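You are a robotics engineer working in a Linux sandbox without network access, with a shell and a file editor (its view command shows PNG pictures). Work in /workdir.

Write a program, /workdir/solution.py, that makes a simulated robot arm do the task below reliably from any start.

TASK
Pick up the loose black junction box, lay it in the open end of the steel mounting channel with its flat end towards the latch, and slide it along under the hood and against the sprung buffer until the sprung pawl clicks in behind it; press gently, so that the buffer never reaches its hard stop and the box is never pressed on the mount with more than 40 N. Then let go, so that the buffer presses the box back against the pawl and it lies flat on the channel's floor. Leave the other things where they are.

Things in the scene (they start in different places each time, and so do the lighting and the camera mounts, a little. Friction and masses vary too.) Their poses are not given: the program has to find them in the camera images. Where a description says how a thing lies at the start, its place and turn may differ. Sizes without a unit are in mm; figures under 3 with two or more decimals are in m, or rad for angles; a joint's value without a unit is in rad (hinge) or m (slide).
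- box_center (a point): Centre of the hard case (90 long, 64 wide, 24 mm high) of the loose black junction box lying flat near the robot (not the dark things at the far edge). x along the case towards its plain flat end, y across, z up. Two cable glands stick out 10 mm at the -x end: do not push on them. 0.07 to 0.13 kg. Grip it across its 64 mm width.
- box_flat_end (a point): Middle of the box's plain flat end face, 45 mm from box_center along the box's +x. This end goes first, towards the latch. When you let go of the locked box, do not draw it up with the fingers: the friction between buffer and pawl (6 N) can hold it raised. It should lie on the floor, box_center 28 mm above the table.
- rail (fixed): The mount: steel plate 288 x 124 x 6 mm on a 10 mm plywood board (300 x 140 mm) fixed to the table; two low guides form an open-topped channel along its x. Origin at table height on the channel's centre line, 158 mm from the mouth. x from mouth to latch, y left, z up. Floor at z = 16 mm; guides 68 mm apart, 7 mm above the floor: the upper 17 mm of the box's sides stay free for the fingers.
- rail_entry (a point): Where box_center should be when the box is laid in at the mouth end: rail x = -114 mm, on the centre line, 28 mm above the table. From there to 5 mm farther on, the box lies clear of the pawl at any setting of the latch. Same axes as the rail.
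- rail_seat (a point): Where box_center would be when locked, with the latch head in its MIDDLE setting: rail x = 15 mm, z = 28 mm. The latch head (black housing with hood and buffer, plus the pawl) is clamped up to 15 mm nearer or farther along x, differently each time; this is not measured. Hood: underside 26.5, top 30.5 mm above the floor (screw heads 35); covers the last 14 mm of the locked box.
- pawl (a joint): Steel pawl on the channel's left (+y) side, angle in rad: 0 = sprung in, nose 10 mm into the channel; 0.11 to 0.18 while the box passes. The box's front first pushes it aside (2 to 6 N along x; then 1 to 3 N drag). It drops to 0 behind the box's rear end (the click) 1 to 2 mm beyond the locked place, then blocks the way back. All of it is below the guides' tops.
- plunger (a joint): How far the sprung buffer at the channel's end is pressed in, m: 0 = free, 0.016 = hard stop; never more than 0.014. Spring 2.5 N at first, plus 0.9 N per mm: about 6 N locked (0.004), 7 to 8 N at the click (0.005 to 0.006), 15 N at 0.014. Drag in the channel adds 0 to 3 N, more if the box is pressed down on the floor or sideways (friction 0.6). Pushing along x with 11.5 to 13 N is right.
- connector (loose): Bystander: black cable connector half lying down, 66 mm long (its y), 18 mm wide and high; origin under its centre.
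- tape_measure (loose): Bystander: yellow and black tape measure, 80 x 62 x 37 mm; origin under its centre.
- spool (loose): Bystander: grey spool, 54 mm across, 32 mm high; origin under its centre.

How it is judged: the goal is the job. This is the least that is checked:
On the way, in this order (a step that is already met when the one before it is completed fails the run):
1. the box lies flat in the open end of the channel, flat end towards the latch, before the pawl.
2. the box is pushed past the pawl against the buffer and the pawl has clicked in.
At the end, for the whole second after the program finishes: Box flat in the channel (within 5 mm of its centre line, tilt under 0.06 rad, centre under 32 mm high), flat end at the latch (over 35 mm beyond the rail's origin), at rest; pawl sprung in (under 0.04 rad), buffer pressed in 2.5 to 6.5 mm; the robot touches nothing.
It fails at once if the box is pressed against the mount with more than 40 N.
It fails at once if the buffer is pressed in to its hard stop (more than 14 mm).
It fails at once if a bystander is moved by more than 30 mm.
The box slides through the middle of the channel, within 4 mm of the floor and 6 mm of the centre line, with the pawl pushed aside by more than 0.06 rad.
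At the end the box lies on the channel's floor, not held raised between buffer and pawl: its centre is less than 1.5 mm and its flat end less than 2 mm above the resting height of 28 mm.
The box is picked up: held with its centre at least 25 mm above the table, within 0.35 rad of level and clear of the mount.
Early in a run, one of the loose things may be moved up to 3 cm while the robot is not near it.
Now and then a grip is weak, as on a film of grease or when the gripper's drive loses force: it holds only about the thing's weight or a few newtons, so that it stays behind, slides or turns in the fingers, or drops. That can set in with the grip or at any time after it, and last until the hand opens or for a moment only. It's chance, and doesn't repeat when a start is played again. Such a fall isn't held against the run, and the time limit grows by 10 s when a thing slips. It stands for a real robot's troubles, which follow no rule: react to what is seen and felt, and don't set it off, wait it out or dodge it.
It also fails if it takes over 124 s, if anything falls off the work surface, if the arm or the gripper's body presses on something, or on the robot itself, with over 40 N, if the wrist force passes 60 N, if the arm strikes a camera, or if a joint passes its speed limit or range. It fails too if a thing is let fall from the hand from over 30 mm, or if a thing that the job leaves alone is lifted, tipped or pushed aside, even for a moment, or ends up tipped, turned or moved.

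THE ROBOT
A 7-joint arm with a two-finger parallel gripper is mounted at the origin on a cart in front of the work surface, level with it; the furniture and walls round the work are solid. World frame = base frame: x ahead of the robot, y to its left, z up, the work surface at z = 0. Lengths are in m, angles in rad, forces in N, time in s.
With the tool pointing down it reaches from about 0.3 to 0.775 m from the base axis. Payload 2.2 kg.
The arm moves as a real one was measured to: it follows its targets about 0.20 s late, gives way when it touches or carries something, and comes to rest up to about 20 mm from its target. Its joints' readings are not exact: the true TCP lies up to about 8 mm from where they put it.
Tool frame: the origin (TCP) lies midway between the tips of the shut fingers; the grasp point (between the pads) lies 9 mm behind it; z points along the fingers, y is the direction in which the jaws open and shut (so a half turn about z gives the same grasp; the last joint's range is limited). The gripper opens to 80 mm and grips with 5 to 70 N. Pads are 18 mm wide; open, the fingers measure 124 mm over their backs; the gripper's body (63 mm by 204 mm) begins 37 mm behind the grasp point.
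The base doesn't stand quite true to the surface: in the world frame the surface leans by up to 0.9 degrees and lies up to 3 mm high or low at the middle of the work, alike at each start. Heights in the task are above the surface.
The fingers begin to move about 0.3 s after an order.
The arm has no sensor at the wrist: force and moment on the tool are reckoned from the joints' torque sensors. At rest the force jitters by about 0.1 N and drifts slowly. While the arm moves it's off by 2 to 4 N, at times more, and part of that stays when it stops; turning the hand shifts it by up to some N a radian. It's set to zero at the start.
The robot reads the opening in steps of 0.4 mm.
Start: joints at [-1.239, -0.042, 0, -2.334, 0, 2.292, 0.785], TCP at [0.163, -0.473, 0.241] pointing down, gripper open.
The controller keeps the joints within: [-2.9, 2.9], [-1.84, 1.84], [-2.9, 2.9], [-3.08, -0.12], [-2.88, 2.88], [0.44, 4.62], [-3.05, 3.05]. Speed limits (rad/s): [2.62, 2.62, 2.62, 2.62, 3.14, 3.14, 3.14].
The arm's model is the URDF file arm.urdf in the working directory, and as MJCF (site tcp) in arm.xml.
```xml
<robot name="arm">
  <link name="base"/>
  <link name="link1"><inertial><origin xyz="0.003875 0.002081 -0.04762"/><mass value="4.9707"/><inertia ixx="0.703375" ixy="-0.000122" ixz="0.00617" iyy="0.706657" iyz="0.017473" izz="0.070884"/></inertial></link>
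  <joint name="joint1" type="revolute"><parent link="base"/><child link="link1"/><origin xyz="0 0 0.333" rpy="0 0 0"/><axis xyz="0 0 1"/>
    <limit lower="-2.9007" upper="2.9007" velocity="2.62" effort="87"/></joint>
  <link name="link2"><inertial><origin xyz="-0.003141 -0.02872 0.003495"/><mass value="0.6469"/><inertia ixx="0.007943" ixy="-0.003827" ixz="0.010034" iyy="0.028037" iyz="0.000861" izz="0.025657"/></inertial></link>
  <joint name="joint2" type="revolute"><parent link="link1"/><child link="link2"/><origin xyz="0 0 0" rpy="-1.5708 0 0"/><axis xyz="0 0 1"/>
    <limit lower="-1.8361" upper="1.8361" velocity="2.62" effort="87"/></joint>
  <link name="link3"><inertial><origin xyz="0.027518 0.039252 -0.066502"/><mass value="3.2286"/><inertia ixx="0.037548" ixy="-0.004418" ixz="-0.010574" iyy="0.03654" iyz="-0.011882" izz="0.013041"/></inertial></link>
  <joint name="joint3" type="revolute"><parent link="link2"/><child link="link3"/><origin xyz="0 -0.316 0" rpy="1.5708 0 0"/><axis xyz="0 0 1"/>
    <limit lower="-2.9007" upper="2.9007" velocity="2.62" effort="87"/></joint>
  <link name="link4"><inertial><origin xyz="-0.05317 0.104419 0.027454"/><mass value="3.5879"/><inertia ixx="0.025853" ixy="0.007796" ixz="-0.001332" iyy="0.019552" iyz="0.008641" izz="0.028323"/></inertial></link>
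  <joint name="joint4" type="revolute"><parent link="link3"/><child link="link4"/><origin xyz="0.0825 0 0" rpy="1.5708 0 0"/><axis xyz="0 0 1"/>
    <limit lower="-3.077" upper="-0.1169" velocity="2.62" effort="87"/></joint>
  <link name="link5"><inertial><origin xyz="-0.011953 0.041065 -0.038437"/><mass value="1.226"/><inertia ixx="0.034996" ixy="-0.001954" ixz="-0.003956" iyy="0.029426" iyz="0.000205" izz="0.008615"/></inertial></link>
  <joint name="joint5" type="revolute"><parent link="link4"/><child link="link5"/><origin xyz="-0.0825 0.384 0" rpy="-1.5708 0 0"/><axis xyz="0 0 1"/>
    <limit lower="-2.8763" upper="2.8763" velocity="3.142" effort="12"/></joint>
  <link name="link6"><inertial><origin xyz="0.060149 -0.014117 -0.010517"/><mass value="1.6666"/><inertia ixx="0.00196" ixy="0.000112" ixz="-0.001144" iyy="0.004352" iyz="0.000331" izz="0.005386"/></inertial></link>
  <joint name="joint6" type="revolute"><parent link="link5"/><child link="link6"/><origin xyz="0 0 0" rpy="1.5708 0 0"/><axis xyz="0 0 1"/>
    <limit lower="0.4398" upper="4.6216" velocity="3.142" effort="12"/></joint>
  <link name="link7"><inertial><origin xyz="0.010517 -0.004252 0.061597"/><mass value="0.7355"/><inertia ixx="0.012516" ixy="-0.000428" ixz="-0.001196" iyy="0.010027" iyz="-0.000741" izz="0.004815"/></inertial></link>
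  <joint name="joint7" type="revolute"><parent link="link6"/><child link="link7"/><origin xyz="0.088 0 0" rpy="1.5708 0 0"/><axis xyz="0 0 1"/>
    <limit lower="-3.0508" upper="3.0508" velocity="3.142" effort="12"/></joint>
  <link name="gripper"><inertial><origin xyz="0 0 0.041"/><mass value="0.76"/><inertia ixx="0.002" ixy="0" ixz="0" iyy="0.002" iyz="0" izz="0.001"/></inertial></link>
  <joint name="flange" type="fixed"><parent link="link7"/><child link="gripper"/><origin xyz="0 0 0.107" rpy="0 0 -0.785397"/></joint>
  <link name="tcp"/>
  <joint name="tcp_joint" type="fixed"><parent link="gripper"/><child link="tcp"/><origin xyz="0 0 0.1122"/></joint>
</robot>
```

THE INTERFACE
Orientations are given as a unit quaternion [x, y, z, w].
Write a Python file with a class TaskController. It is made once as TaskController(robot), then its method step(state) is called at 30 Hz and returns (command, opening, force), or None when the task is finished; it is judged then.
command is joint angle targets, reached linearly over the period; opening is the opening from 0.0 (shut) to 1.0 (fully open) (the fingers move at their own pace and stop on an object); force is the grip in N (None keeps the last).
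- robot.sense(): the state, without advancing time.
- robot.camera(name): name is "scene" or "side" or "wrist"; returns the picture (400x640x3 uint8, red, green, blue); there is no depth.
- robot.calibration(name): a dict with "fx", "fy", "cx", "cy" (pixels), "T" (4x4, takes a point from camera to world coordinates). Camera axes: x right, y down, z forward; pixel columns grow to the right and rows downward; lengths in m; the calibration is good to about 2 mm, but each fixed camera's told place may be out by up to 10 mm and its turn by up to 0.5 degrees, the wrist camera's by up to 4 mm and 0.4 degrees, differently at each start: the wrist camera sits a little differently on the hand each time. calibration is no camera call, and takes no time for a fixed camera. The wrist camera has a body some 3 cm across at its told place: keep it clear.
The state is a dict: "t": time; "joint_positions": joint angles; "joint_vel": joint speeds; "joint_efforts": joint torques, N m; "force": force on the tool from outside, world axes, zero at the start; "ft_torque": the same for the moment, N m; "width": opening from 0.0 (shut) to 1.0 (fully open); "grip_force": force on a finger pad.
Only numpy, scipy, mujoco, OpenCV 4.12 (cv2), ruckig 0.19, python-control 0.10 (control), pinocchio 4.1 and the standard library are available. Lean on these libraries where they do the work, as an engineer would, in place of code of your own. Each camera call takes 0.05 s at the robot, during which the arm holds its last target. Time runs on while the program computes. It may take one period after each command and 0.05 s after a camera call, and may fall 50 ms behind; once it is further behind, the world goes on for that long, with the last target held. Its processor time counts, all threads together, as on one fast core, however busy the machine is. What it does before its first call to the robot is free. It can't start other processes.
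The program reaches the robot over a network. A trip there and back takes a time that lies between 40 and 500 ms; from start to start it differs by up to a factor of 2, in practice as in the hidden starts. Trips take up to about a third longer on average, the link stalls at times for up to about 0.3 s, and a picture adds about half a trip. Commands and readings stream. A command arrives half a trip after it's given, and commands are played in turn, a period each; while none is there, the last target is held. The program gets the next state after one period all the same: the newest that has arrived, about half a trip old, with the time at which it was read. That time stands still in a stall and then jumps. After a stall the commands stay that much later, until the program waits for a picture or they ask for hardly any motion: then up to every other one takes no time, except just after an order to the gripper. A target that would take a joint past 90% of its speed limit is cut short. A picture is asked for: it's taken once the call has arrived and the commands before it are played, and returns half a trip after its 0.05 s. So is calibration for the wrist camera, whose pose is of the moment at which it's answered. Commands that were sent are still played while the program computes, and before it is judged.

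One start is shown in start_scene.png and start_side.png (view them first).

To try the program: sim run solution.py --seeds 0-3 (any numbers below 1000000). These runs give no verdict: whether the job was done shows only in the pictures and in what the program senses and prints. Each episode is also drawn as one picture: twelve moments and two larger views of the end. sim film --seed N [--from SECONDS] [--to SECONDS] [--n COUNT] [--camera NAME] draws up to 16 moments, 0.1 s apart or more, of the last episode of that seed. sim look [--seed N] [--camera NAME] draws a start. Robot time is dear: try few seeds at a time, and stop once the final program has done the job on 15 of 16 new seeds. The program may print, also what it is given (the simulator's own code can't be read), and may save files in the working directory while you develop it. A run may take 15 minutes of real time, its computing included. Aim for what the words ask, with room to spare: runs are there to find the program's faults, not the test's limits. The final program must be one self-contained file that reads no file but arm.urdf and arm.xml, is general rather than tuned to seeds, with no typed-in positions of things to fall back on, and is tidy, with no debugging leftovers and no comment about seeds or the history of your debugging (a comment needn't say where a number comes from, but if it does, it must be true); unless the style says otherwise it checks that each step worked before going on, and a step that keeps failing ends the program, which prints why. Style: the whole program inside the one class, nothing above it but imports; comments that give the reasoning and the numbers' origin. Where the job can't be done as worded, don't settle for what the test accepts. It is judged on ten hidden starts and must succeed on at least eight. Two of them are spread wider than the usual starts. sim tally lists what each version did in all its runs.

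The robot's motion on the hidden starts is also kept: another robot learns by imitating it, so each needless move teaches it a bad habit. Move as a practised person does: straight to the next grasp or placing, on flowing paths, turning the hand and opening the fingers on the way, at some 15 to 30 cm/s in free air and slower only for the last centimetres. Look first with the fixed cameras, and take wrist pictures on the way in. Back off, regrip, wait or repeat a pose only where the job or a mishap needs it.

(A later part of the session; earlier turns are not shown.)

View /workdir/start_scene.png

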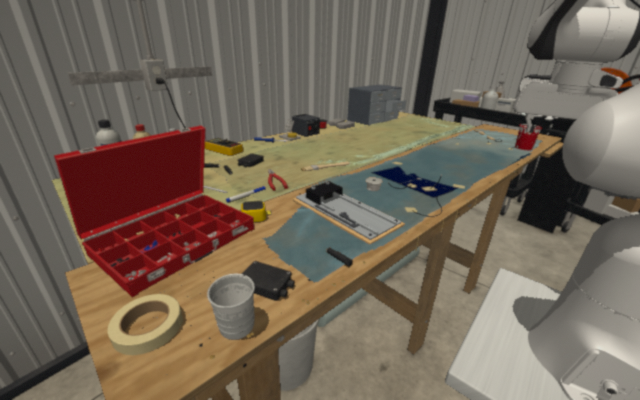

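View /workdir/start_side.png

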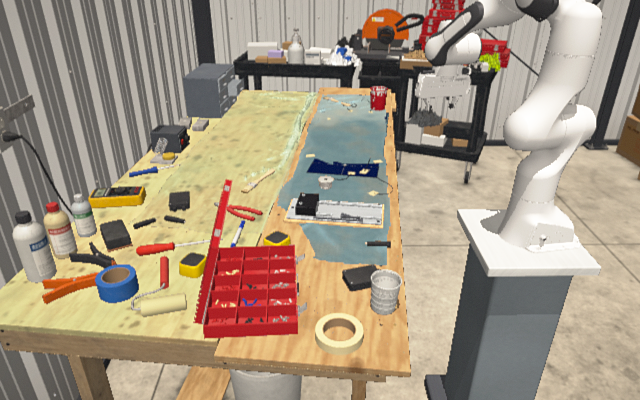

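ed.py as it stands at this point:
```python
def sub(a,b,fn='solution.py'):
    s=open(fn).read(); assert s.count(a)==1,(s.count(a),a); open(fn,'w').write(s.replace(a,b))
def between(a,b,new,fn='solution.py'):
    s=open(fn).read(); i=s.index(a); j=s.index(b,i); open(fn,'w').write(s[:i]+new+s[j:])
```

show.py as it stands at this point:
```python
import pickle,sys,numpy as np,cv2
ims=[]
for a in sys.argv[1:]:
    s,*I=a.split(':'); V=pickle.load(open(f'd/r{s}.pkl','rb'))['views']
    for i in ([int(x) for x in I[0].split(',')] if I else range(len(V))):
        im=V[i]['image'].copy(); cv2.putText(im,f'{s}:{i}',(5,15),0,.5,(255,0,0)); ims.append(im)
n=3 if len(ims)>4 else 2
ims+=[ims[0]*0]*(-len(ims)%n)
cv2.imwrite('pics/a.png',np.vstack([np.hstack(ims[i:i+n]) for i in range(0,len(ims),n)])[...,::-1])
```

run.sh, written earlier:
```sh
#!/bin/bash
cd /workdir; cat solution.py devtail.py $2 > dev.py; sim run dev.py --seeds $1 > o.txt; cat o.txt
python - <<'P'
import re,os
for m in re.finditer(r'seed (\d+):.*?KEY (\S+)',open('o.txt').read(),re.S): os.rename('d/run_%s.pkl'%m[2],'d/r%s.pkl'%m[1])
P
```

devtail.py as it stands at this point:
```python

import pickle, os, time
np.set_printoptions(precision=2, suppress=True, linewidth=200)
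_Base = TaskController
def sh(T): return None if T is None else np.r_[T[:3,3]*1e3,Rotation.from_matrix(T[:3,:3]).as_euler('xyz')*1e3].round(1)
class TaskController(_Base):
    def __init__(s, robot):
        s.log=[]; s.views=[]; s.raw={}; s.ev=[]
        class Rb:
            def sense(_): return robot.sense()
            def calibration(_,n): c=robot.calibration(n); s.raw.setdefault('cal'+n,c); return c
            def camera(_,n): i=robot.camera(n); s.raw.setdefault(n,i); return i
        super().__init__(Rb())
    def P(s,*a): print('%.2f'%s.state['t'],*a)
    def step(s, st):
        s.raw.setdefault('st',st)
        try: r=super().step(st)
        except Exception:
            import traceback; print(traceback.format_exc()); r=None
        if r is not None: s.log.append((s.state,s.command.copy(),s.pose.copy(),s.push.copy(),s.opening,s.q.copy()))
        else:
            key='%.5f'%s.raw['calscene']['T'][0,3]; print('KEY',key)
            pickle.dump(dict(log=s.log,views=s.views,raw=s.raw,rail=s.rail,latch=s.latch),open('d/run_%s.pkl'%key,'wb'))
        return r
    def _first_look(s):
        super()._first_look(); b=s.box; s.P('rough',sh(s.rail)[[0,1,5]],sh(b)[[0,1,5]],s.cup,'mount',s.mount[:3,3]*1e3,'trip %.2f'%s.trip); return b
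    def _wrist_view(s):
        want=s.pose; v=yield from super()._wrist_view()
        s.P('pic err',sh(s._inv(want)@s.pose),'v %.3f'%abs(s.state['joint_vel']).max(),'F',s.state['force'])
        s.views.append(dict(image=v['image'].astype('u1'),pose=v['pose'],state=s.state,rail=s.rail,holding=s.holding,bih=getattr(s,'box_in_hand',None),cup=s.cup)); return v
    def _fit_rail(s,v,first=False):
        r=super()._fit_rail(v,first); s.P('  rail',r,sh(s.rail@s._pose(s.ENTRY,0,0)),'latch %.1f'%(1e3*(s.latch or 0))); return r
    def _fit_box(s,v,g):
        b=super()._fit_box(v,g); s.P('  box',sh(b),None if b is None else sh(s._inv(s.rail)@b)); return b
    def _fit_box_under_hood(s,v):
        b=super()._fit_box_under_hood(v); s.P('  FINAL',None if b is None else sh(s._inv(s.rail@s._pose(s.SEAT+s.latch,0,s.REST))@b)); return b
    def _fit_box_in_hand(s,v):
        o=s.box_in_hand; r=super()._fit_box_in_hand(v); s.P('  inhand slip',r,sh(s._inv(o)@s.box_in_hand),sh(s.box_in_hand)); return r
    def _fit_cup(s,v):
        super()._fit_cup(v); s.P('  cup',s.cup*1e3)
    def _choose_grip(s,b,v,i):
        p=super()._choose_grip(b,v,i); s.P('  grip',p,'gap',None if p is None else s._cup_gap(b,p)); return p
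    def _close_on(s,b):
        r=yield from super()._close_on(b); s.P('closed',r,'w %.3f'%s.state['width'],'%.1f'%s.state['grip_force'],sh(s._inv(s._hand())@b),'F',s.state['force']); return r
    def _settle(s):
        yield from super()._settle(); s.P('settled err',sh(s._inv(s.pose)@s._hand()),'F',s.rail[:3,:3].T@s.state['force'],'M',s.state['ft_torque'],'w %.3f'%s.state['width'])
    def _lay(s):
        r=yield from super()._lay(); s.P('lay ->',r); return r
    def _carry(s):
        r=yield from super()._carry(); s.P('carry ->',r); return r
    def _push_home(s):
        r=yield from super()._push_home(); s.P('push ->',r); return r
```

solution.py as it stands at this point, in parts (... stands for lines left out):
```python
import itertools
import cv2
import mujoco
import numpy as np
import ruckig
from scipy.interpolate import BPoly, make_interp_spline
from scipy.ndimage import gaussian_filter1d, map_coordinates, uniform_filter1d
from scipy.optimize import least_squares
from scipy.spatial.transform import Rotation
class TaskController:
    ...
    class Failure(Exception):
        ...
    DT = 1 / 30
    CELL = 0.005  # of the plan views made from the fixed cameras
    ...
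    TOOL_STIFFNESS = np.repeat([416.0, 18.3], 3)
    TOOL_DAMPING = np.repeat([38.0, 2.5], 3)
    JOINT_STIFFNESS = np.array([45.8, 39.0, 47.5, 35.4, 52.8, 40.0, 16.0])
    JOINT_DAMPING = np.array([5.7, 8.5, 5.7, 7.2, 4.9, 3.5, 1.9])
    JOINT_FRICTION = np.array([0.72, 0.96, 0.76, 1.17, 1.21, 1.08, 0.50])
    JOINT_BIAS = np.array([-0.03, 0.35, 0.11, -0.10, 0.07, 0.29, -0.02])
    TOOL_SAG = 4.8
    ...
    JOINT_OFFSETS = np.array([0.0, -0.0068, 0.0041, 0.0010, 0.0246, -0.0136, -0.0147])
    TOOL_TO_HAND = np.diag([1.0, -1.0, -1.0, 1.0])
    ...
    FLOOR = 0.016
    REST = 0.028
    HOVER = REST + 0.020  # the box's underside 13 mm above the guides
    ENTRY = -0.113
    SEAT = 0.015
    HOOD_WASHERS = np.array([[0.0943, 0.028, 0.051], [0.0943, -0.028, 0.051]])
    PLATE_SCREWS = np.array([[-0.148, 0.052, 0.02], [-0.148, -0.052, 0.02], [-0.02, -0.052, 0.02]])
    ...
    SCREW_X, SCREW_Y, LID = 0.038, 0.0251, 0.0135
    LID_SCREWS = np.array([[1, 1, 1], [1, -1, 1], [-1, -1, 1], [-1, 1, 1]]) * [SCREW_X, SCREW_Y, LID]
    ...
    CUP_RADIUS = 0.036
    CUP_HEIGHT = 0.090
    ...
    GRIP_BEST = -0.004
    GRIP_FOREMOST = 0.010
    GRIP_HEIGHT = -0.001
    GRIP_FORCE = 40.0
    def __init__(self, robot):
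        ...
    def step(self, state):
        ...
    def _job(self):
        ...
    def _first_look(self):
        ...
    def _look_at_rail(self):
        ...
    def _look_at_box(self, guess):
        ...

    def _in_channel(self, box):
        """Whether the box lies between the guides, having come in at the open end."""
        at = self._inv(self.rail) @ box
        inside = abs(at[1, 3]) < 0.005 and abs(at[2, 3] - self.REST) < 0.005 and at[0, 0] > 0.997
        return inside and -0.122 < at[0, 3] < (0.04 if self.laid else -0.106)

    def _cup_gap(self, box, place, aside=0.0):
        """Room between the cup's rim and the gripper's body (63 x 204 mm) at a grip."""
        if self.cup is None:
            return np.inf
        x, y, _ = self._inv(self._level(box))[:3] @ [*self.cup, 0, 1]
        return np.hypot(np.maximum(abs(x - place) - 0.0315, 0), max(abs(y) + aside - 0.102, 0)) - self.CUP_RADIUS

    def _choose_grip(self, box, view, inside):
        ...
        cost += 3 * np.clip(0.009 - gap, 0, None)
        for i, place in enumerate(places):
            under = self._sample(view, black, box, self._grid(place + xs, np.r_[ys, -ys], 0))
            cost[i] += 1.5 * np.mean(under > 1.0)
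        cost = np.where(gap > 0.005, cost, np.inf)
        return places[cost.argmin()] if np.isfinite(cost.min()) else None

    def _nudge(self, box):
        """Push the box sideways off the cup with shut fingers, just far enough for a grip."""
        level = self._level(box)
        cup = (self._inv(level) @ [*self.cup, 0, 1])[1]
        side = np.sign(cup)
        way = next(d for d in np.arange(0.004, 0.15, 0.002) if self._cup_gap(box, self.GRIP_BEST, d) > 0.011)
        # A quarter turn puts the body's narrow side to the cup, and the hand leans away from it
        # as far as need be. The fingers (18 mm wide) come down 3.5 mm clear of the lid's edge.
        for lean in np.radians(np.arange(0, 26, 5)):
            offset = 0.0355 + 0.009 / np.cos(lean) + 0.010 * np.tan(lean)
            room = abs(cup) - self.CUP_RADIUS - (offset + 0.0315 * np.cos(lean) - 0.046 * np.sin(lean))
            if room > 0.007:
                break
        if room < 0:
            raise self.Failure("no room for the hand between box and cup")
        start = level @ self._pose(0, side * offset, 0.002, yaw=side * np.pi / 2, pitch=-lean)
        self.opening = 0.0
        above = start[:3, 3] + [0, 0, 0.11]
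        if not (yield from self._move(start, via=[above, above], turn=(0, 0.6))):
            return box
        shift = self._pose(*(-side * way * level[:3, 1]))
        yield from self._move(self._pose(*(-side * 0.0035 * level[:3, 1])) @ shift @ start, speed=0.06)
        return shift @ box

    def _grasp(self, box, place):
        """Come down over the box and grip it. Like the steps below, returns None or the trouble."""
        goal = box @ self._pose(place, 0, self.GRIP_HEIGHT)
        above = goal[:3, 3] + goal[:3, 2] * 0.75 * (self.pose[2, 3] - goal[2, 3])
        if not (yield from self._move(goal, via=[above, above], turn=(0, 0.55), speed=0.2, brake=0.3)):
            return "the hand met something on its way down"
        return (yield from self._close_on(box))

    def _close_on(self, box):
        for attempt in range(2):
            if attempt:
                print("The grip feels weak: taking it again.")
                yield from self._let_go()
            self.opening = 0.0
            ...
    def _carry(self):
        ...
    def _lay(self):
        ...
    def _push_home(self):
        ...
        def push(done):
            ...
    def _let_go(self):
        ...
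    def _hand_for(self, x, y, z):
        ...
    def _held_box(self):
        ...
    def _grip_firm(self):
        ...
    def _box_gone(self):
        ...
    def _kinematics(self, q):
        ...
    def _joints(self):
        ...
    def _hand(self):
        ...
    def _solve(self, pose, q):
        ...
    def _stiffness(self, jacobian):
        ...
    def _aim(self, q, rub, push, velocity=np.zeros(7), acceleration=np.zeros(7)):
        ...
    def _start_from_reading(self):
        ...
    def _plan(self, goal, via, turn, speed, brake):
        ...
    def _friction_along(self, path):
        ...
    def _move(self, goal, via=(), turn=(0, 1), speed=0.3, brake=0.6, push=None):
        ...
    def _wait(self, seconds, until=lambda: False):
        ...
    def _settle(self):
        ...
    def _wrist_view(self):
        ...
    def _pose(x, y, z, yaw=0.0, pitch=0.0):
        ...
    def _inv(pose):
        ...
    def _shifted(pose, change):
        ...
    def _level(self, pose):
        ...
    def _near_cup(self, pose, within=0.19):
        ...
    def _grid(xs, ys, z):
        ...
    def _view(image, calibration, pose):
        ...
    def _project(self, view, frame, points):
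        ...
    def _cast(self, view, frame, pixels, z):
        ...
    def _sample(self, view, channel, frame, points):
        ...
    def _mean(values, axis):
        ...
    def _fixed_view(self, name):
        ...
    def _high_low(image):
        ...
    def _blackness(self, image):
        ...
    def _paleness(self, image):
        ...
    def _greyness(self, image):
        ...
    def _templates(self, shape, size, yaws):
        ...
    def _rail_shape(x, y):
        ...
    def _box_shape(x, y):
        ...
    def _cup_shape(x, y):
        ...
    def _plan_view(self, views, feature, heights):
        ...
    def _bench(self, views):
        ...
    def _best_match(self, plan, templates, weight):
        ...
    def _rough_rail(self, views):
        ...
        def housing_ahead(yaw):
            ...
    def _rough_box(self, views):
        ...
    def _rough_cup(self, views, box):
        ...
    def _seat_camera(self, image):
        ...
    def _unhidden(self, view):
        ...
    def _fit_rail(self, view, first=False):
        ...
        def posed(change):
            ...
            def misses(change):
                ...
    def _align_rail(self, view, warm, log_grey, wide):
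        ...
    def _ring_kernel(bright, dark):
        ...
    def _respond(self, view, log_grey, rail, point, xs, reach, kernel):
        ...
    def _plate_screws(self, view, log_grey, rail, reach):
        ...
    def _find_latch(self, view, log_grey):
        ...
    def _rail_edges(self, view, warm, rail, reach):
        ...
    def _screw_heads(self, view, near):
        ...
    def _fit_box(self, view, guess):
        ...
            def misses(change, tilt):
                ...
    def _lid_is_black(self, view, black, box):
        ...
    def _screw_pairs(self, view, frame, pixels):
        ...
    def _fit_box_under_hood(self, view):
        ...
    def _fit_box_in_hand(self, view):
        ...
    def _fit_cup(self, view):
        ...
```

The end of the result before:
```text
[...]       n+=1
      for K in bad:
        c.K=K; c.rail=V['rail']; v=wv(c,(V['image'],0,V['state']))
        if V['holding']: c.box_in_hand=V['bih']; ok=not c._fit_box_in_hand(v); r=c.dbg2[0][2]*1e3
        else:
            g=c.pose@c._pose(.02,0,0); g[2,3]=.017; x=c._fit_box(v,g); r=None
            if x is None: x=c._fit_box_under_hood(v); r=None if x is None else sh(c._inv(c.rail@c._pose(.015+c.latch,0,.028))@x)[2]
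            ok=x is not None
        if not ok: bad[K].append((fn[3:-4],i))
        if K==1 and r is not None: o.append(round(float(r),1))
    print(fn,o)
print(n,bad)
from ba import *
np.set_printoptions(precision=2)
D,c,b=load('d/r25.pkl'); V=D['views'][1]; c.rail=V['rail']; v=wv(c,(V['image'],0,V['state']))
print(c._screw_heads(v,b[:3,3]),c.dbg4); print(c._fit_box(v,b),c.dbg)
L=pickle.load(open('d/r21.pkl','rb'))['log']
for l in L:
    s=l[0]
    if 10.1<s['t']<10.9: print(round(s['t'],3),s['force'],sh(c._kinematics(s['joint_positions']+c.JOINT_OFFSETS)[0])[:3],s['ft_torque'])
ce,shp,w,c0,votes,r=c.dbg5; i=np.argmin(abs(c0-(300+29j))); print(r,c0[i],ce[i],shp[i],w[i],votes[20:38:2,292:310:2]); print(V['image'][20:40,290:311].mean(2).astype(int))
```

```bash
cd /workdir && python - <<'E'
import pickle
d=pickle.load(open('d/looks.pkl','rb')); print(len(d[0]),len(d[1]),d[0][:2],d[1][:2])
E
grep -l looks *.py; cat t6.py | head -50; ls pics | head -20; ls pics | wc -l
```

```text
c1.py
g3.py
t1.py
from ba import *
import sys
np.set_printoptions(precision=2)
for s in sys.argv[1:]:
    D,c,b=load(f'd/r{s}.pkl'); c.latch=D['latch']
    for i,V in enumerate(D['views'][1:],1):
        c.rail=V['rail']; v=wv(c,(V['image'],0,V['state'])); t=time.process_time()
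        if V['holding']: c.box_in_hand=V['bih']; c.dbg2=[np.zeros(3),0]; r=c._fit_box_in_hand(v),c.dbg2[0]*1e3,round(c.dbg2[1]*1e3,1)
        else:
            g=c.pose@c._pose(.02,0,0); g[2,3]=.017; x=c._fit_box(v,g)
            if x is not None: r=sh(c._inv(c.rail)@x),round(c.dbg[0],2)
            else: x=c._fit_box_under_hood(v); r='F',x is not None and sh(c._inv(c.rail@c._pose(.015+c.latch,0,.028))@x)
        print(s,i,*r,c.dbg4[:6],round(time.process_time()-t,2))
a.png
b.png
c.png
film_15_5.png
film_17_6.png
film_17_7.png
film_18_7.png
film_19_1.png
film_21_1.png
film_21_2.png
film_24_1.png
film_24_5.png
film_24_7.png
film_28_1.png
film_28_5.png
film_28_8.png
film_28_9.png
film_34_20.png
film_34_21.png
film_34_22.png
46
Traceback (most recent call last):
  File "<stdin>", line 2, in <module>
KeyError: slice(None, 2, None)
```

```bash
cd /workdir && cat t1.py; cat c1.py | head -30; python - <<'E'
import pickle
d=pickle.load(open('d/looks.pkl','rb')); print(len(d[0]),type(d[0]),type(d[1]),list(d[0])[:3])
E
```

```text
import pickle,numpy as np,time,cv2
from solution import TaskController as TC
from scipy.spatial.transform import Rotation as Rot
np.set_printoptions(precision=3,suppress=True,linewidth=200)
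class R:
    def __init__(s,D): s.D=D
    def camera(s,n): return s.D[n][0]
    def calibration(s,n): return s.D[n][1]
    def sense(s): return s.D['st']
def sh(T): return None if T is None else np.r_[T[:3,3]*1e3,Rot.from_matrix(T[:3,:3]).as_euler('xyz')*1e3].round(1)
def boot(D):
    c=TC(R(D)); c.state=D['st']; c._aim(c._joints(),np.zeros(7),np.zeros(3)); return c,c._first_look()
def wv(c,p):
    c.state=p[2]; c.pose=c._hand(); return c._view(p[0],c.wrist,c.pose@c.mount)
if __name__=='__main__':
  for s in range(14):
    t=time.process_time(); c,b=boot(pickle.load(open(f'd/st_{s}.pkl','rb')))
    print(s,sh(c.rail)[[0,1,5]],sh(b)[[0,1,5]],c.cup,np.array(c.dbg),c.mount[:3,3]*1e3,round(time.process_time()-t,2))
  for s,ri,bi in [(5,[0,2,3,4],[6,7,8,0]),(7,[0],[1])]:
    c,b=boot(pickle.load(open(f'd/st_{s}.pkl','rb'))); P=pickle.load(open(f'd/sv{s}.pkl','rb'))[1]
    for i in ri:
        t=time.process_time(); print(c._fit_rail(wv(c,P[i]),first=i==0),sh(c.rail),c.latch,c.dbg,time.process_time()-t)
    cup=c.cup
    for i in bi:
        t=time.process_time(); v=wv(c,P[i]); print(sh(c._fit_box(v,b)),c.dbg,time.process_time()-t); c.cup=cup; c._fit_cup(v); print('   cup',c.cup,c.dbg3)
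  W,cal=pickle.load(open('d/looks.pkl','rb')); o=[]
  for w in W:
    c.robot.D['scene']=(w,cal); v=[c._fixed_view('scene')]; c.dbg=[]; c.bench=c._bench(v); c.rail=c._rough_rail(v); b=c._rough_box(v); cup=c._rough_cup(v,b); o.append(np.r_[sh(c.rail)[[0,1,5]],sh(b)[[0,1,5]],cup*1e3 if cup is not None else [0,0],c.dbg])
  o=np.array(o); print(np.percentile(o,[0,3,10,50,90,97,100],axis=0))
import numpy as np,cv2,pickle,glob,time
from top import rect
res=.004
xs=np.arange(.28,.86,res); ys=np.arange(-.6,.6,res)
def plan(img,c,z):
    X,Y=np.meshgrid(xs,ys); P=np.stack([X,Y,np.full_like(X,z)],-1); T=c['T']; p=(P-T[:3,3])@T[:3,:3]
    u=c['fx']*p[...,0]/p[...,2]+c['cx']; v=c['fy']*p[...,1]/p[...,2]+c['cy']
    return cv2.remap(img,u.astype('f4'),v.astype('f4'),cv2.INTER_LINEAR,borderMode=cv2.BORDER_REPLICATE).astype('f4')
def kern(parts,yaw,r):
    a=np.arange(-r,r+1)*res; X,Y=np.meshgrid(a,a); x=X*np.cos(yaw)+Y*np.sin(yaw); y=Y*np.cos(yaw)-X*np.sin(yaw)
    return sum(w*m/m.sum() for w,m in parts(x,abs(y))).astype('f4')
def boxp(x,y):
    x=abs(x); return [(1,(x<.045)&(y<.032)),(-.6,(x<.075)&(y<.068)&((x>.056)|(y>.048)))]
BY=np.radians(np.arange(-90,90,7.5)); BK=[kern(boxp,a,26) for a in BY]
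def black(im):
    hi,lo=im.max(2),im.min(2); b=np.log(hi+2*(hi-lo)+10); return np.clip(np.median(b)-b,0,1.3)
if __name__=='__main__':
  D=pickle.load(open('d/st_0.pkl','rb')); ref,c=D['scene']
  sift=cv2.SIFT_create(contrastThreshold=.015); m=np.zeros((400,640),'u1'); cv2.fillPoly(m,[np.array([[60,180],[300,110],[540,130],[450,215],[150,395],[100,395]])],255)
  k0,d0=sift.detectAndCompute(ref,m); out=[]; W=[]
  for s,fn in enumerate(sorted(glob.glob('looks/*'))):
    im=cv2.imread(fn)[...,::-1].copy(); k,d=sift.detectAndCompute(im,None)
    M=[a for a,b in cv2.BFMatcher().knnMatch(d0,d,k=2) if a.distance<.8*b.distance]
    H,_=cv2.findHomography(np.float32([k[a.trainIdx].pt for a in M]),np.float32([k0[a.queryIdx].pt for a in M]),cv2.RANSAC,2)
    w=cv2.warpPerspective(im,H,(640,400)); W.append(w); b=black(plan(w,c,.012))
    S=np.array([cv2.filter2D(b,-1,k) for k in BK]); S[:,(ys<0)|(ys>.29)]=0; S[:,:,(xs<.41)|(xs>.62)]=0
    a,j,i=np.unravel_index(S.argmax(),S.shape); r=np.array([.443-xs[i],.318-ys[j]]); y=BY[a]
    xc,L=1e3*(r[0]*np.cos(y)+r[1]*np.sin(y)),1e3*(r[1]*np.cos(y)-r[0]*np.sin(y))
    cl=lambda g:np.hypot(max(abs(xc-g)-31.5,0),max(L-102,0))-36
    if cl(-5)<8: print(s,xs[i].round(3),ys[j].round(3),np.degrees(y).round(),'xc,L',xc.round(),L.round(),[int(cl(g)) for g in (-32,-5,8,35)])
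80 <class 'list'> <class 'dict'> [array([[[  0,   0,   0],
        [  0,   0,   0],
        [  0,   0,   0],
        ...,
        [ 99,  96,  89],
        [ 95,  92,  86],
        [ 90,  88,  82]],

       [[  0,   0,   0],
        [  0,   0,   0],
        [  0,   0,   0],
        ...,
        [ 98,  96,  89],
        [ 92,  90,  84],
        [ 89,  87,  81]],

       [[  0,   0,   0],
        [  0,   0,   0],
        [  0,   0,   0],
        ...,
        [ 97,  94,  87],
        [ 91,  89,  83],
        [ 89,  87,  81]],

       ...,

       [[  0,   0,   0],
        [  0,   0,   0],
        [  0,   0,   0],
        ...,
        [222, 227, 232],
        [222, 227, 231],
        [222, 227, 231]],

       [[  0,   0,   0],
        [  0,   0,   0],
        [  0,   0,   0],
        ...,
        [222, 227, 232],
        [222, 227, 232],
        [222, 227, 232]],

       [[  0,   0,   0],
        [  0,   0,   0],
        [  0,   0,   0],
        ...,
        [221, 227, 232],
        [222, 227, 232],
        [222, 227, 232]]], shape=(400, 640, 3), dtype=uint8), array([[[  0,   0,   0],
        [  0,   0,   0],
        [  0,   0,   0],
        ...,
        [ 71,  69,  63],
        [ 69,  67,  61],
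        [ 58,  57,  51]],

       [[  0,   0,   0],
        [  0,   0,   0],
        [  0,   0,   0],
        ...,
        [ 99,  96,  88],
        [ 91,  88,  81],
        [ 76,  74,  68]],

       [[  0,   0,   0],
        [  0,   0,   0],
        [  0,   0,   0],
        ...,
        [ 98,  95,  87],
        [ 88,  85,  79],
        [ 73,  71,  67]],

       ...,

       [[  0,   0,   0],
        [  0,   0,   0],
        [  0,   0,   0],
        ...,
        [205, 198, 184],
        [206, 198, 184],
        [206, 199, 185]],

       [[  0,   0,   0],
        [  0,   0,   0],
        [  0,   0,   0],
        ...,
        [204, 197, 183],
        [204, 197, 183],
        [205, 197, 183]],

       [[  0,   0,   0],
        [  0,   0,   0],
        [  0,   0,   0],
        ...,
        [203, 196, 182],
        [204, 197, 183],
        [204, 197, 183]]], shape=(400, 640, 3), dtype=uint8), array([[[ 0,  0,  0],
        [ 0,  0,  0],
        [ 0,  0,  0],
        ...,
        [67, 66, 63],
        [74, 72, 68],
        [79, 78, 72]],

       [[ 0,  0,  0],
        [ 0,  0,  0],
        [ 0,  0,  0],
        ...,
        [62, 60, 58],
        [65, 63, 59],
        [74, 73, 69]],

       [[ 0,  0,  0],
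        [ 0,  0,  0],
        [ 0,  0,  0],
        ...,
        [58, 58, 56],
        [61, 59, 57],
        [71, 69, 66]],

       ...,

       [[ 0,  0,  0],
        [ 0,  0,  0],
        [ 0,  0,  0],
        ...,
        [ 0,  0,  0],
        [ 0,  0,  0],
        [ 0,  0,  0]],

       [[ 0,  0,  0],
        [ 0,  0,  0],
        [ 0,  0,  0],
        ...,
        [ 0,  0,  0],
        [ 0,  0,  0],
        [ 0,  0,  0]],

       [[ 0,  0,  0],
        [ 0,  0,  0],
        [ 0,  0,  0],
        ...,
        [ 0,  0,  0],
        [ 0,  0,  0],
        [ 0,  0,  0]]], shape=(400, 640, 3), dtype=uint8)]
```

```bash
cd /workdir && python c1.py
```

```text
0 0.472 0.188 0.0 xc,L -29.0 130.0 [-8, -8, -7, 6]
5 0.496 0.2 0.0 xc,L -53.0 118.0 [-20, -13, -2, 22]
11 0.456 0.2 0.0 xc,L -13.0 118.0 [-20, -20, -20, -13]
18 0.472 0.192 0.0 xc,L -29.0 126.0 [-12, -12, -11, 4]
20 0.496 0.192 45.0 xc,L 52.0 127.0 [21, 0, -8, -11]
24 0.452 0.204 0.0 xc,L -9.0 114.0 [-24, -24, -24, -18]
25 0.464 0.2 -7.0 xc,L -36.0 114.0 [-23, -23, -18, 5]
30 0.484 0.196 -15.0 xc,L -71.0 107.0 [-26, 0, 11, 38]
40 0.512 0.192 0.0 xc,L -69.0 126.0 [-11, 4, 15, 40]
43 0.464 0.192 0.0 xc,L -21.0 126.0 [-12, -12, -12, -1]
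46 0.516 0.216 0.0 xc,L -73.0 102.0 [-26, 0, 13, 40]
57 0.44 0.192 0.0 xc,L 3.0 126.0 [-11, -12, -12, -11]
58 0.448 0.192 -15.0 xc,L -37.0 120.0 [-17, -17, -12, 8]
60 0.484 0.188 -7.0 xc,L -58.0 124.0 [-14, -5, 4, 28]
61 0.448 0.176 -30.0 xc,L -75.0 120.0 [-14, 7, 19, 44]
73 0.452 0.192 -22.0 xc,L -57.0 113.0 [-25, -13, -1, 25]
```

```bash
cd /workdir && cat > e.py <<'E'
from ed import *
between('''    def _cup_gap(''','''    def _choose_grip''','''    def _cup_gap(self, box, place):
        """Room at a grip between the cup's rim and the gripper's body (63 x 204 mm) or camera."""
        if self.cup is None:
            return np.inf
        x, y, _ = self._inv(self._level(box))[:3] @ [*self.cup, 0, 1]
        body = np.hypot(np.maximum(abs(x - place) - 0.0315, 0), max(abs(y) - 0.102, 0))
        camera = np.hypot(x - place - self.mount[0, 3], y - self.mount[1, 3]) - 0.015
        return np.minimum(body, camera) - self.CUP_RADIUS

''')
between('''    def _nudge(''','''    def _grasp''','''    def _nudge(self, box):
        """Push the box sideways off the cup with shut fingers, just far enough for a grip."""
        level = self._level(box)
        cup = (self._inv(level) @ [*self.cup, 0, 1])[:2]
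        end, side = np.sign(cup)
        # The hand turns its narrow side to the cup and leans away from it, which also lifts the
        # camera over the rim. If room is still short, it swings round to the box's free end.
        # The shut fingertips (18 x 26 mm) come down 3.5 mm clear of the lid's edge.
        stances = []
        for swing, lean in itertools.product(np.linspace(0, 1, 5), np.radians([10, 15, 20, 25])):
            facing = np.array([end * np.sin(swing), side * np.cos(swing)])
            extent = (0.009 / np.cos(lean) + 0.010 * np.tan(lean)) * np.cos(swing) + 0.013 * np.sin(swing)
            tip = np.array([-end * 0.03 * swing, side * (0.0355 + extent)])
            room = (cup - tip) @ facing - self.CUP_RADIUS - 0.0315 * np.cos(lean) + 0.046 * np.sin(lean)
            stances.append((room, tip, np.arctan2(facing[1], facing[0]), lean))
        room, tip, yaw, lean = max(stances, key=lambda stance: min(stance[0], 0.007))
        if room < 0:
            raise self.Failure("no room for the hand between box and cup")
        # Pushed off its middle the box also turns; its underside rubs at a mean radius of 30 mm.
        for way in np.arange(0.004, 0.1, 0.002):
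            share = -side * way / (0.03 ** 2 + tip[0] ** 2)
            pushed = level @ self._pose(0, share * 0.03 ** 2, 0, yaw=share * tip[0])
            if self._cup_gap(pushed, self.GRIP_BEST) > 0.011:
                break
        start = level @ self._pose(*tip, 0.002, yaw=yaw, pitch=-lean)
        self.opening = 0.0
        above = start[:3, 3] + [0, 0, 0.11]
        if not (yield from self._move(start, via=[above, above], turn=(0, 0.6))):
            return box
        yield from self._move(self._pose(*(-side * (way + 0.0035) * level[:3, 1])) @ start, speed=0.06)
        return pushed

''')
E
python e.py
cat >> devtail.py <<'E'
    def _nudge(s,b):
        r=yield from super()._nudge(b); s.P('nudge ->',sh(r),'hand in box',sh(s._inv(b)@s.pose),'F',s.state['force']); return r
E
./run.sh 209 | grep -v 'printed\|KEY\|pic err'; sim film --seed 209 --from 8.3 --to 17 --n 16 --camera side
```

```text
seed 209: ran (36.2 s, 0.26 s of it while the program computed)
  peaks (forces smoothed over 0.04 s; joint_speed as a share of its limit): {'wrist_N': 10.43, 'joint_speed': 0.49}
    0.00 rough [ 545.  -170.  -261.8] [495. 215.   0.] [0.46 0.31] mount [75.64 11.36 92.05] trip 0.32
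    5.17   rail True [ 452.5 -132.6    3.8    1.4   -0.9 -293. ] latch -10.9
    8.33   box [484.7 232.   18.9   3.3   1.3 -13. ] [-187.5  358.4   14.6    2.3    2.5  280. ]
    8.33   cup [449.89 312.9 ]
    8.33   grip None gap None
    12.87 nudge -> [ 484.4  210.3   18.9    1.5   -0.5 -557. ] hand in box [  22.5   16.5    2.    -0.3 -345.7 2320.9] F [ 1.99 -1.91 -1.14]
    16.98   box [ 473.8  204.1   18.6    3.8    2.  -375.2] [-189.9  328.6   14.4    2.3    2.7  -82.2]
    16.98   cup [454.77 315.8 ]
    Going on at 17.0 s: the box had to be pushed clear of the cup
    16.98   grip 0.018000000000000044 gap 0.009100308911964207
    19.71 closed None w 0.790 40.0 [-18.3   1.4   1.1   0.3  -0.5   1.6] F [ 0.15 -0.82 -0.19]
    21.91 carry -> None
    22.67   inhand slip False [-0.9  0.1 -0.   0.   0.  -4. ] [-19.1   0.1   1.1   0.   -0.5  -4. ]
    22.67   rail True [ 451.9 -132.2    4.3    1.4   -1.2 -292.7] latch -10.9
    24.73 settled err [-0.7 -0.1  0.6  0.   0.4  0.3] F [-1.19 -1.06  2.56] M [ 0.21 -0.09  0.01] w 0.790
    27.49 closed None w 0.790 40.0 [ 5.   0.2  2.2  0.1  2.8 -1.1] F [-0.15 -1.09 -0.06]
    27.49 lay -> None
    30.69 settled err [-1.6 -1.9  0.5 -1.6 10.2  0.4] F [-12.74  -3.26   0.44] M [0.49 2.   0.32] w 0.790
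    31.62 push -> None
    34.63   rail True [ 452.3 -132.4    3.8    1.4   -1.7 -292.7] latch -10.9
    34.63   box None None
    34.63   FINAL [-0.3 -1.9  0.5  0.   0.  -3.7]
    Locked: the box lies -0.3 mm from its seat, +0.5 mm from its resting height.
seed 209 drawn, picture: /workdir/pics/film_54_209.png
1 run
picture: /workdir/pics/part_1_209.png
```

View /workdir/pics/part_1_209.png

```bash
cd /workdir && python - <<'E'
import pickle,numpy as np
np.set_printoptions(precision=1,suppress=True)
L=pickle.load(open('d/r209.pkl','rb'))['log']
for l in L[::4]:
    if 9<l[0]['t']<15.5: print('%.2f'%l[0]['t'],l[0]['force'],l[2][:3,3]*1e3,'%.2f'%l[0]['width'])
E
python show.py 209:1,2
```

View /workdir/pics/a.png

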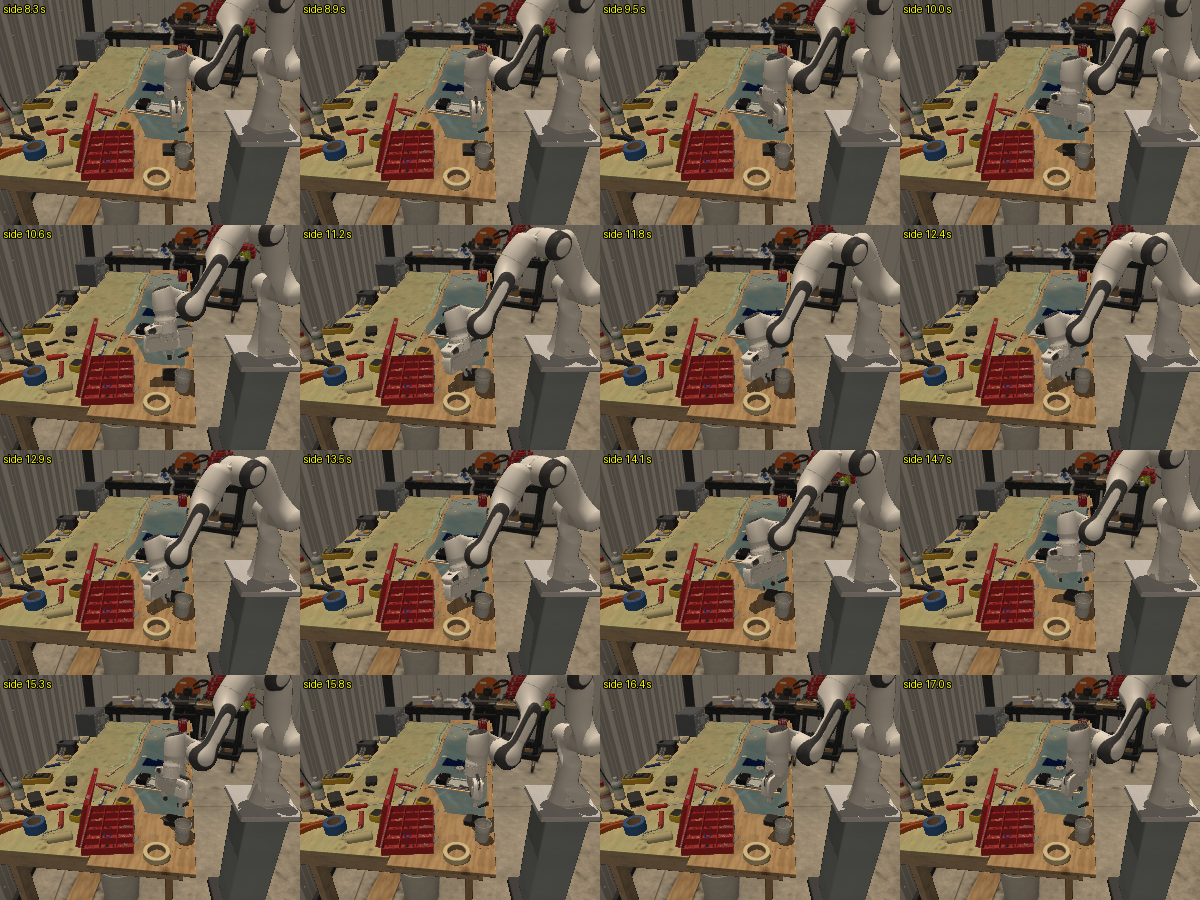

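```text
9.08 [-0.4 -2.   0.2] [492.  238.5 147.5] 0.90
9.23 [-0.7 -3.   0.3] [493.8 243.8 145.3] 0.71
9.37 [-0.9 -1.1  0.6] [495.4 248.6 143.3] 0.54
9.50 [-0.8 -2.8  0.7] [496.9 253.  141.2] 0.38
9.62 [-2.  -2.9  0.2] [498.3 257.3 139. ] 0.24
9.72 [-2.1 -3.1  0.9] [499.7 261.4 136.5] 0.11
9.88 [ 0.2 -3.4 -0.3] [501.1 265.6 133.6] 0.00
10.00 [-1.  -3.5 -0.2] [502.5 269.6 130. ] 0.00
10.16 [-1.8 -3.2 -0.6] [503.8 273.6 125.5] 0.00
10.30 [-1.2 -3.2  0.4] [505.  277.2 119.5] 0.00
10.40 [-0.3 -3.   0.8] [506.1 280.4 111.4] 0.00
10.54 [-1.  -3.9  0.3] [507.1 283.5  96.7] 0.00
10.68 [ 0.8 -4.7 -0.7] [507.8 285.5  63.9] 0.00
10.82 [ 1.3 -2.8 -0. ] [507.8 285.8  39.9] 0.00
10.96 [ 1.4 -3.1  0.1] [507.9 285.8  26.3] 0.00
11.10 [ 1.5 -2.4 -0.1] [507.9 285.8  21.5] 0.00
11.16 [ 2.1 -3.5 -1.6] [507.9 285.8  21. ] 0.00
11.37 [ 0.5 -2.8 -1.6] [507.9 285.8  21. ] 0.00
11.48 [ 1.4 -4.5 -0.4] [507.9 285.6  21. ] 0.00
11.62 [ 1.9 -3.9 -0.8] [507.8 284.5  21. ] 0.00
11.74 [ 1.6 -3.2 -0.4] [507.8 281.4  21. ] 0.00
11.88 [ 1.1 -2.5 -0.2] [507.7 276.   21. ] 0.00
12.01 [ 1.5 -2.6  0. ] [507.6 269.4  21. ] 0.00
12.17 [ 1.6 -3.  -0.6] [507.6 262.4  20.9] 0.00
12.30 [ 1.1 -2.  -1. ] [507.5 256.1  20.9] 0.00
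12.42 [ 1.8 -1.9 -0.4] [507.4 251.4  20.9] 0.00
12.55 [ 2.3 -2.3  0.2] [507.4 249.1  20.9] 0.00
12.69 [ 2.5 -2.3  0.1] [507.4 248.3  20.9] 0.00
12.83 [ 0.5 -3.2 -1.1] [507.4 248.3  20.9] 0.00
12.96 [ 2.  -1.9  0.1] [507.4 248.3  20.9] 0.00
12.97 [ 2.3 -2.1  0.4] [507.4 248.3  22.5] 0.00
13.19 [ 2.3 -1.7 -0.6] [507.3 248.2  30.1] 0.00
13.36 [ 2.5 -1.8 -0.6] [506.4 247.4  47.3] 0.00
13.44 [ 2.2 -2.  -0.8] [503.4 244.3  74.4] 0.00
13.62 [ 1.9 -3.3 -1.8] [499.8 240.8  93.5] 0.02
13.69 [ 1.3 -2.7 -1.7] [498.1 239.1 101. ] 0.09
13.88 [ 0.9 -2.8 -2.6] [496.7 237.7 106.5] 0.32
14.04 [ 1.8 -1.9  0.1] [495.4 236.4 111.2] 0.52
14.14 [ 1.6 -2.6  0.7] [494.3 235.2 115.2] 0.65
14.15 [ 2.8 -3.7  0.5] [493.2 234.1 118.9] 0.66
14.40 [-0.  -3.6 -0.5] [492.1 233.1 122.2] 0.96
14.55 [ 0.  -2.1 -0.5] [491.1 232.1 125.3] 1.00
14.68 [ 1.9 -3.3 -1.1] [490.  231.  128.3] 1.00
14.79 [-0.5 -3.7 -0.5] [489.  230.  131.3] 1.00
14.97 [ 0.2 -2.9 -0.9] [487.9 228.9 134.2] 1.00
15.09 [-0.8 -2.3 -1.7] [486.7 227.8 137.3] 1.00
15.22 [-1.6 -4.3 -0.5] [485.5 226.5 140.5] 1.00
15.35 [-0.4 -2.3 -2.6] [484.  225.  144.1] 1.00
15.48 [-1.8 -2.  -1.3] [482.3 223.3 148.1] 1.00
```

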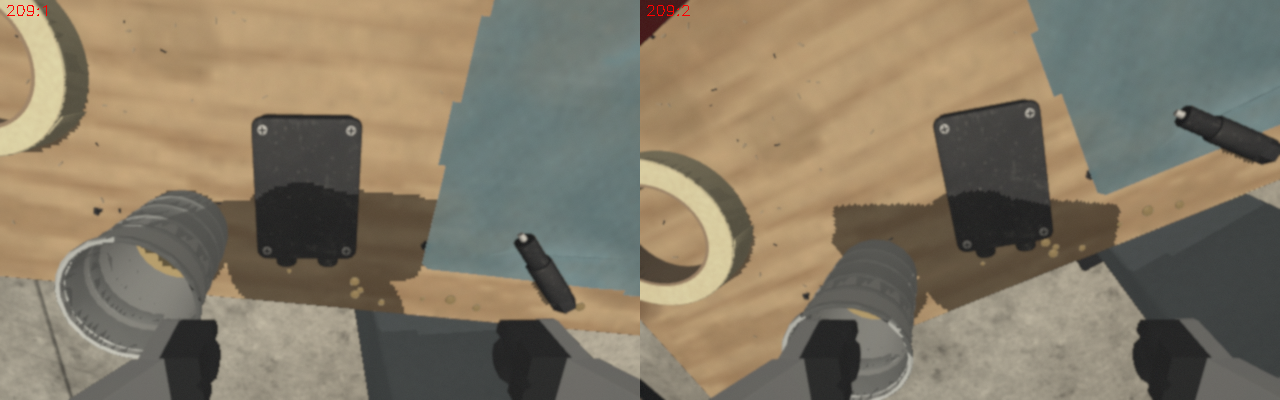

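```bash
cd /workdir && sim run solution.py --seeds 210-214 | grep -v 'printed:\|drawn'
```

```text
seed 210: ran (28.87 s, 0.16 s of it while the program computed)
  peaks (forces smoothed over 0.04 s; joint_speed as a share of its limit): {'wrist_N': 10.54, 'joint_speed': 0.49}
    Going on at 13.7 s: the box had to be pushed clear of the cup
    Locked: the box lies -0.4 mm from its seat, +0.5 mm from its resting height.
seed 211: ran (23.62 s, 0.13 s of it while the program computed)
  peaks (forces smoothed over 0.04 s; joint_speed as a share of its limit): {'wrist_N': 10.64, 'joint_speed': 0.27}
    Locked: the box lies +0.0 mm from its seat, +0.1 mm from its resting height.
seed 212: ran (28.01 s, 0.28 s of it while the program computed)
  peaks (forces smoothed over 0.04 s; joint_speed as a share of its limit): {'wrist_N': 10.41, 'joint_speed': 0.29}
    Locked: the box lies -0.2 mm from its seat, +0.6 mm from its resting height.
seed 213: ran (24.5 s, 0.28 s of it while the program computed)
  peaks (forces smoothed over 0.04 s; joint_speed as a share of its limit): {'wrist_N': 10.82, 'joint_speed': 0.4}
    Locked: the box lies -0.1 mm from its seat, +0.2 mm from its resting height.
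seed 214: ran (23.82 s, 0.33 s of it while the program computed)
  peaks (forces smoothed over 0.04 s; joint_speed as a share of its limit): {'wrist_N': 10.62, 'joint_speed': 0.29}
    Locked: the box lies +0.2 mm from its seat, +0.7 mm from its resting height.
5 run
```

```bash
cd /workdir && sim run solution.py --seeds 215-220 | grep -v 'printed:\|drawn'
```

```text
seed 215: ran (24.02 s, 0.28 s of it while the program computed)
  peaks (forces smoothed over 0.04 s; joint_speed as a share of its limit): {'wrist_N': 10.17, 'joint_speed': 0.24}
    Locked: the box lies -0.1 mm from its seat, +0.6 mm from its resting height.
seed 216: ran (23.39 s, 0.27 s of it while the program computed)
  peaks (forces smoothed over 0.04 s; joint_speed as a share of its limit): {'wrist_N': 10.59, 'joint_speed': 0.29}
    Locked: the box lies -0.1 mm from its seat, +0.2 mm from its resting height.
seed 217: ran (31.32 s, 0.33 s of it while the program computed)
  peaks (forces smoothed over 0.04 s; joint_speed as a share of its limit): {'wrist_N': 10.29, 'joint_speed': 0.49}
    Going on at 14.8 s: the box had to be pushed clear of the cup
    Locked: the box lies -0.4 mm from its seat, +0.7 mm from its resting height.
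seed 218: ran (22.69 s, 0.23 s of it while the program computed)
  peaks (forces smoothed over 0.04 s; joint_speed as a share of its limit): {'wrist_N': 10.29, 'joint_speed': 0.25}
    Locked: the box lies -0.3 mm from its seat, -0.0 mm from its resting height.
seed 219: ran (24.87 s, 0.12 s of it while the program computed)
  peaks (forces smoothed over 0.04 s; joint_speed as a share of its limit): {'wrist_N': 1.37, 'joint_speed': 0.26}
    Stopped at 21.6 s: the box cannot be found lying lid up
seed 220: ran (31.42 s, 0.35 s of it while the program computed)
  peaks (forces smoothed over 0.04 s; joint_speed as a share of its limit): {'wrist_N': 10.36, 'joint_speed': 0.23}
    The box came down too high, as on a guide: lifting it again.
    Going on at 20.6 s: the box slipped in the fingers; the box lies -123.3 mm from its seat, +0.4 mm from its resting height
    Locked: the box lies +0.0 mm from its seat, +0.8 mm from its resting height.
6 run
```

View /workdir/pics/film_55_219.png

```bash
cd /workdir && ls pics | grep 219; sim film --seed 220 --from 11 --to 20 --n 16 --camera wrist
```

```text
The path /workdir/pics/film_55_219.png does not exist. Please provide a valid path.
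```

```text
film_65_219.png
picture: /workdir/pics/part_2_220.png
```

View /workdir/pics/film_65_219.png

View /workdir/pics/part_2_220.png

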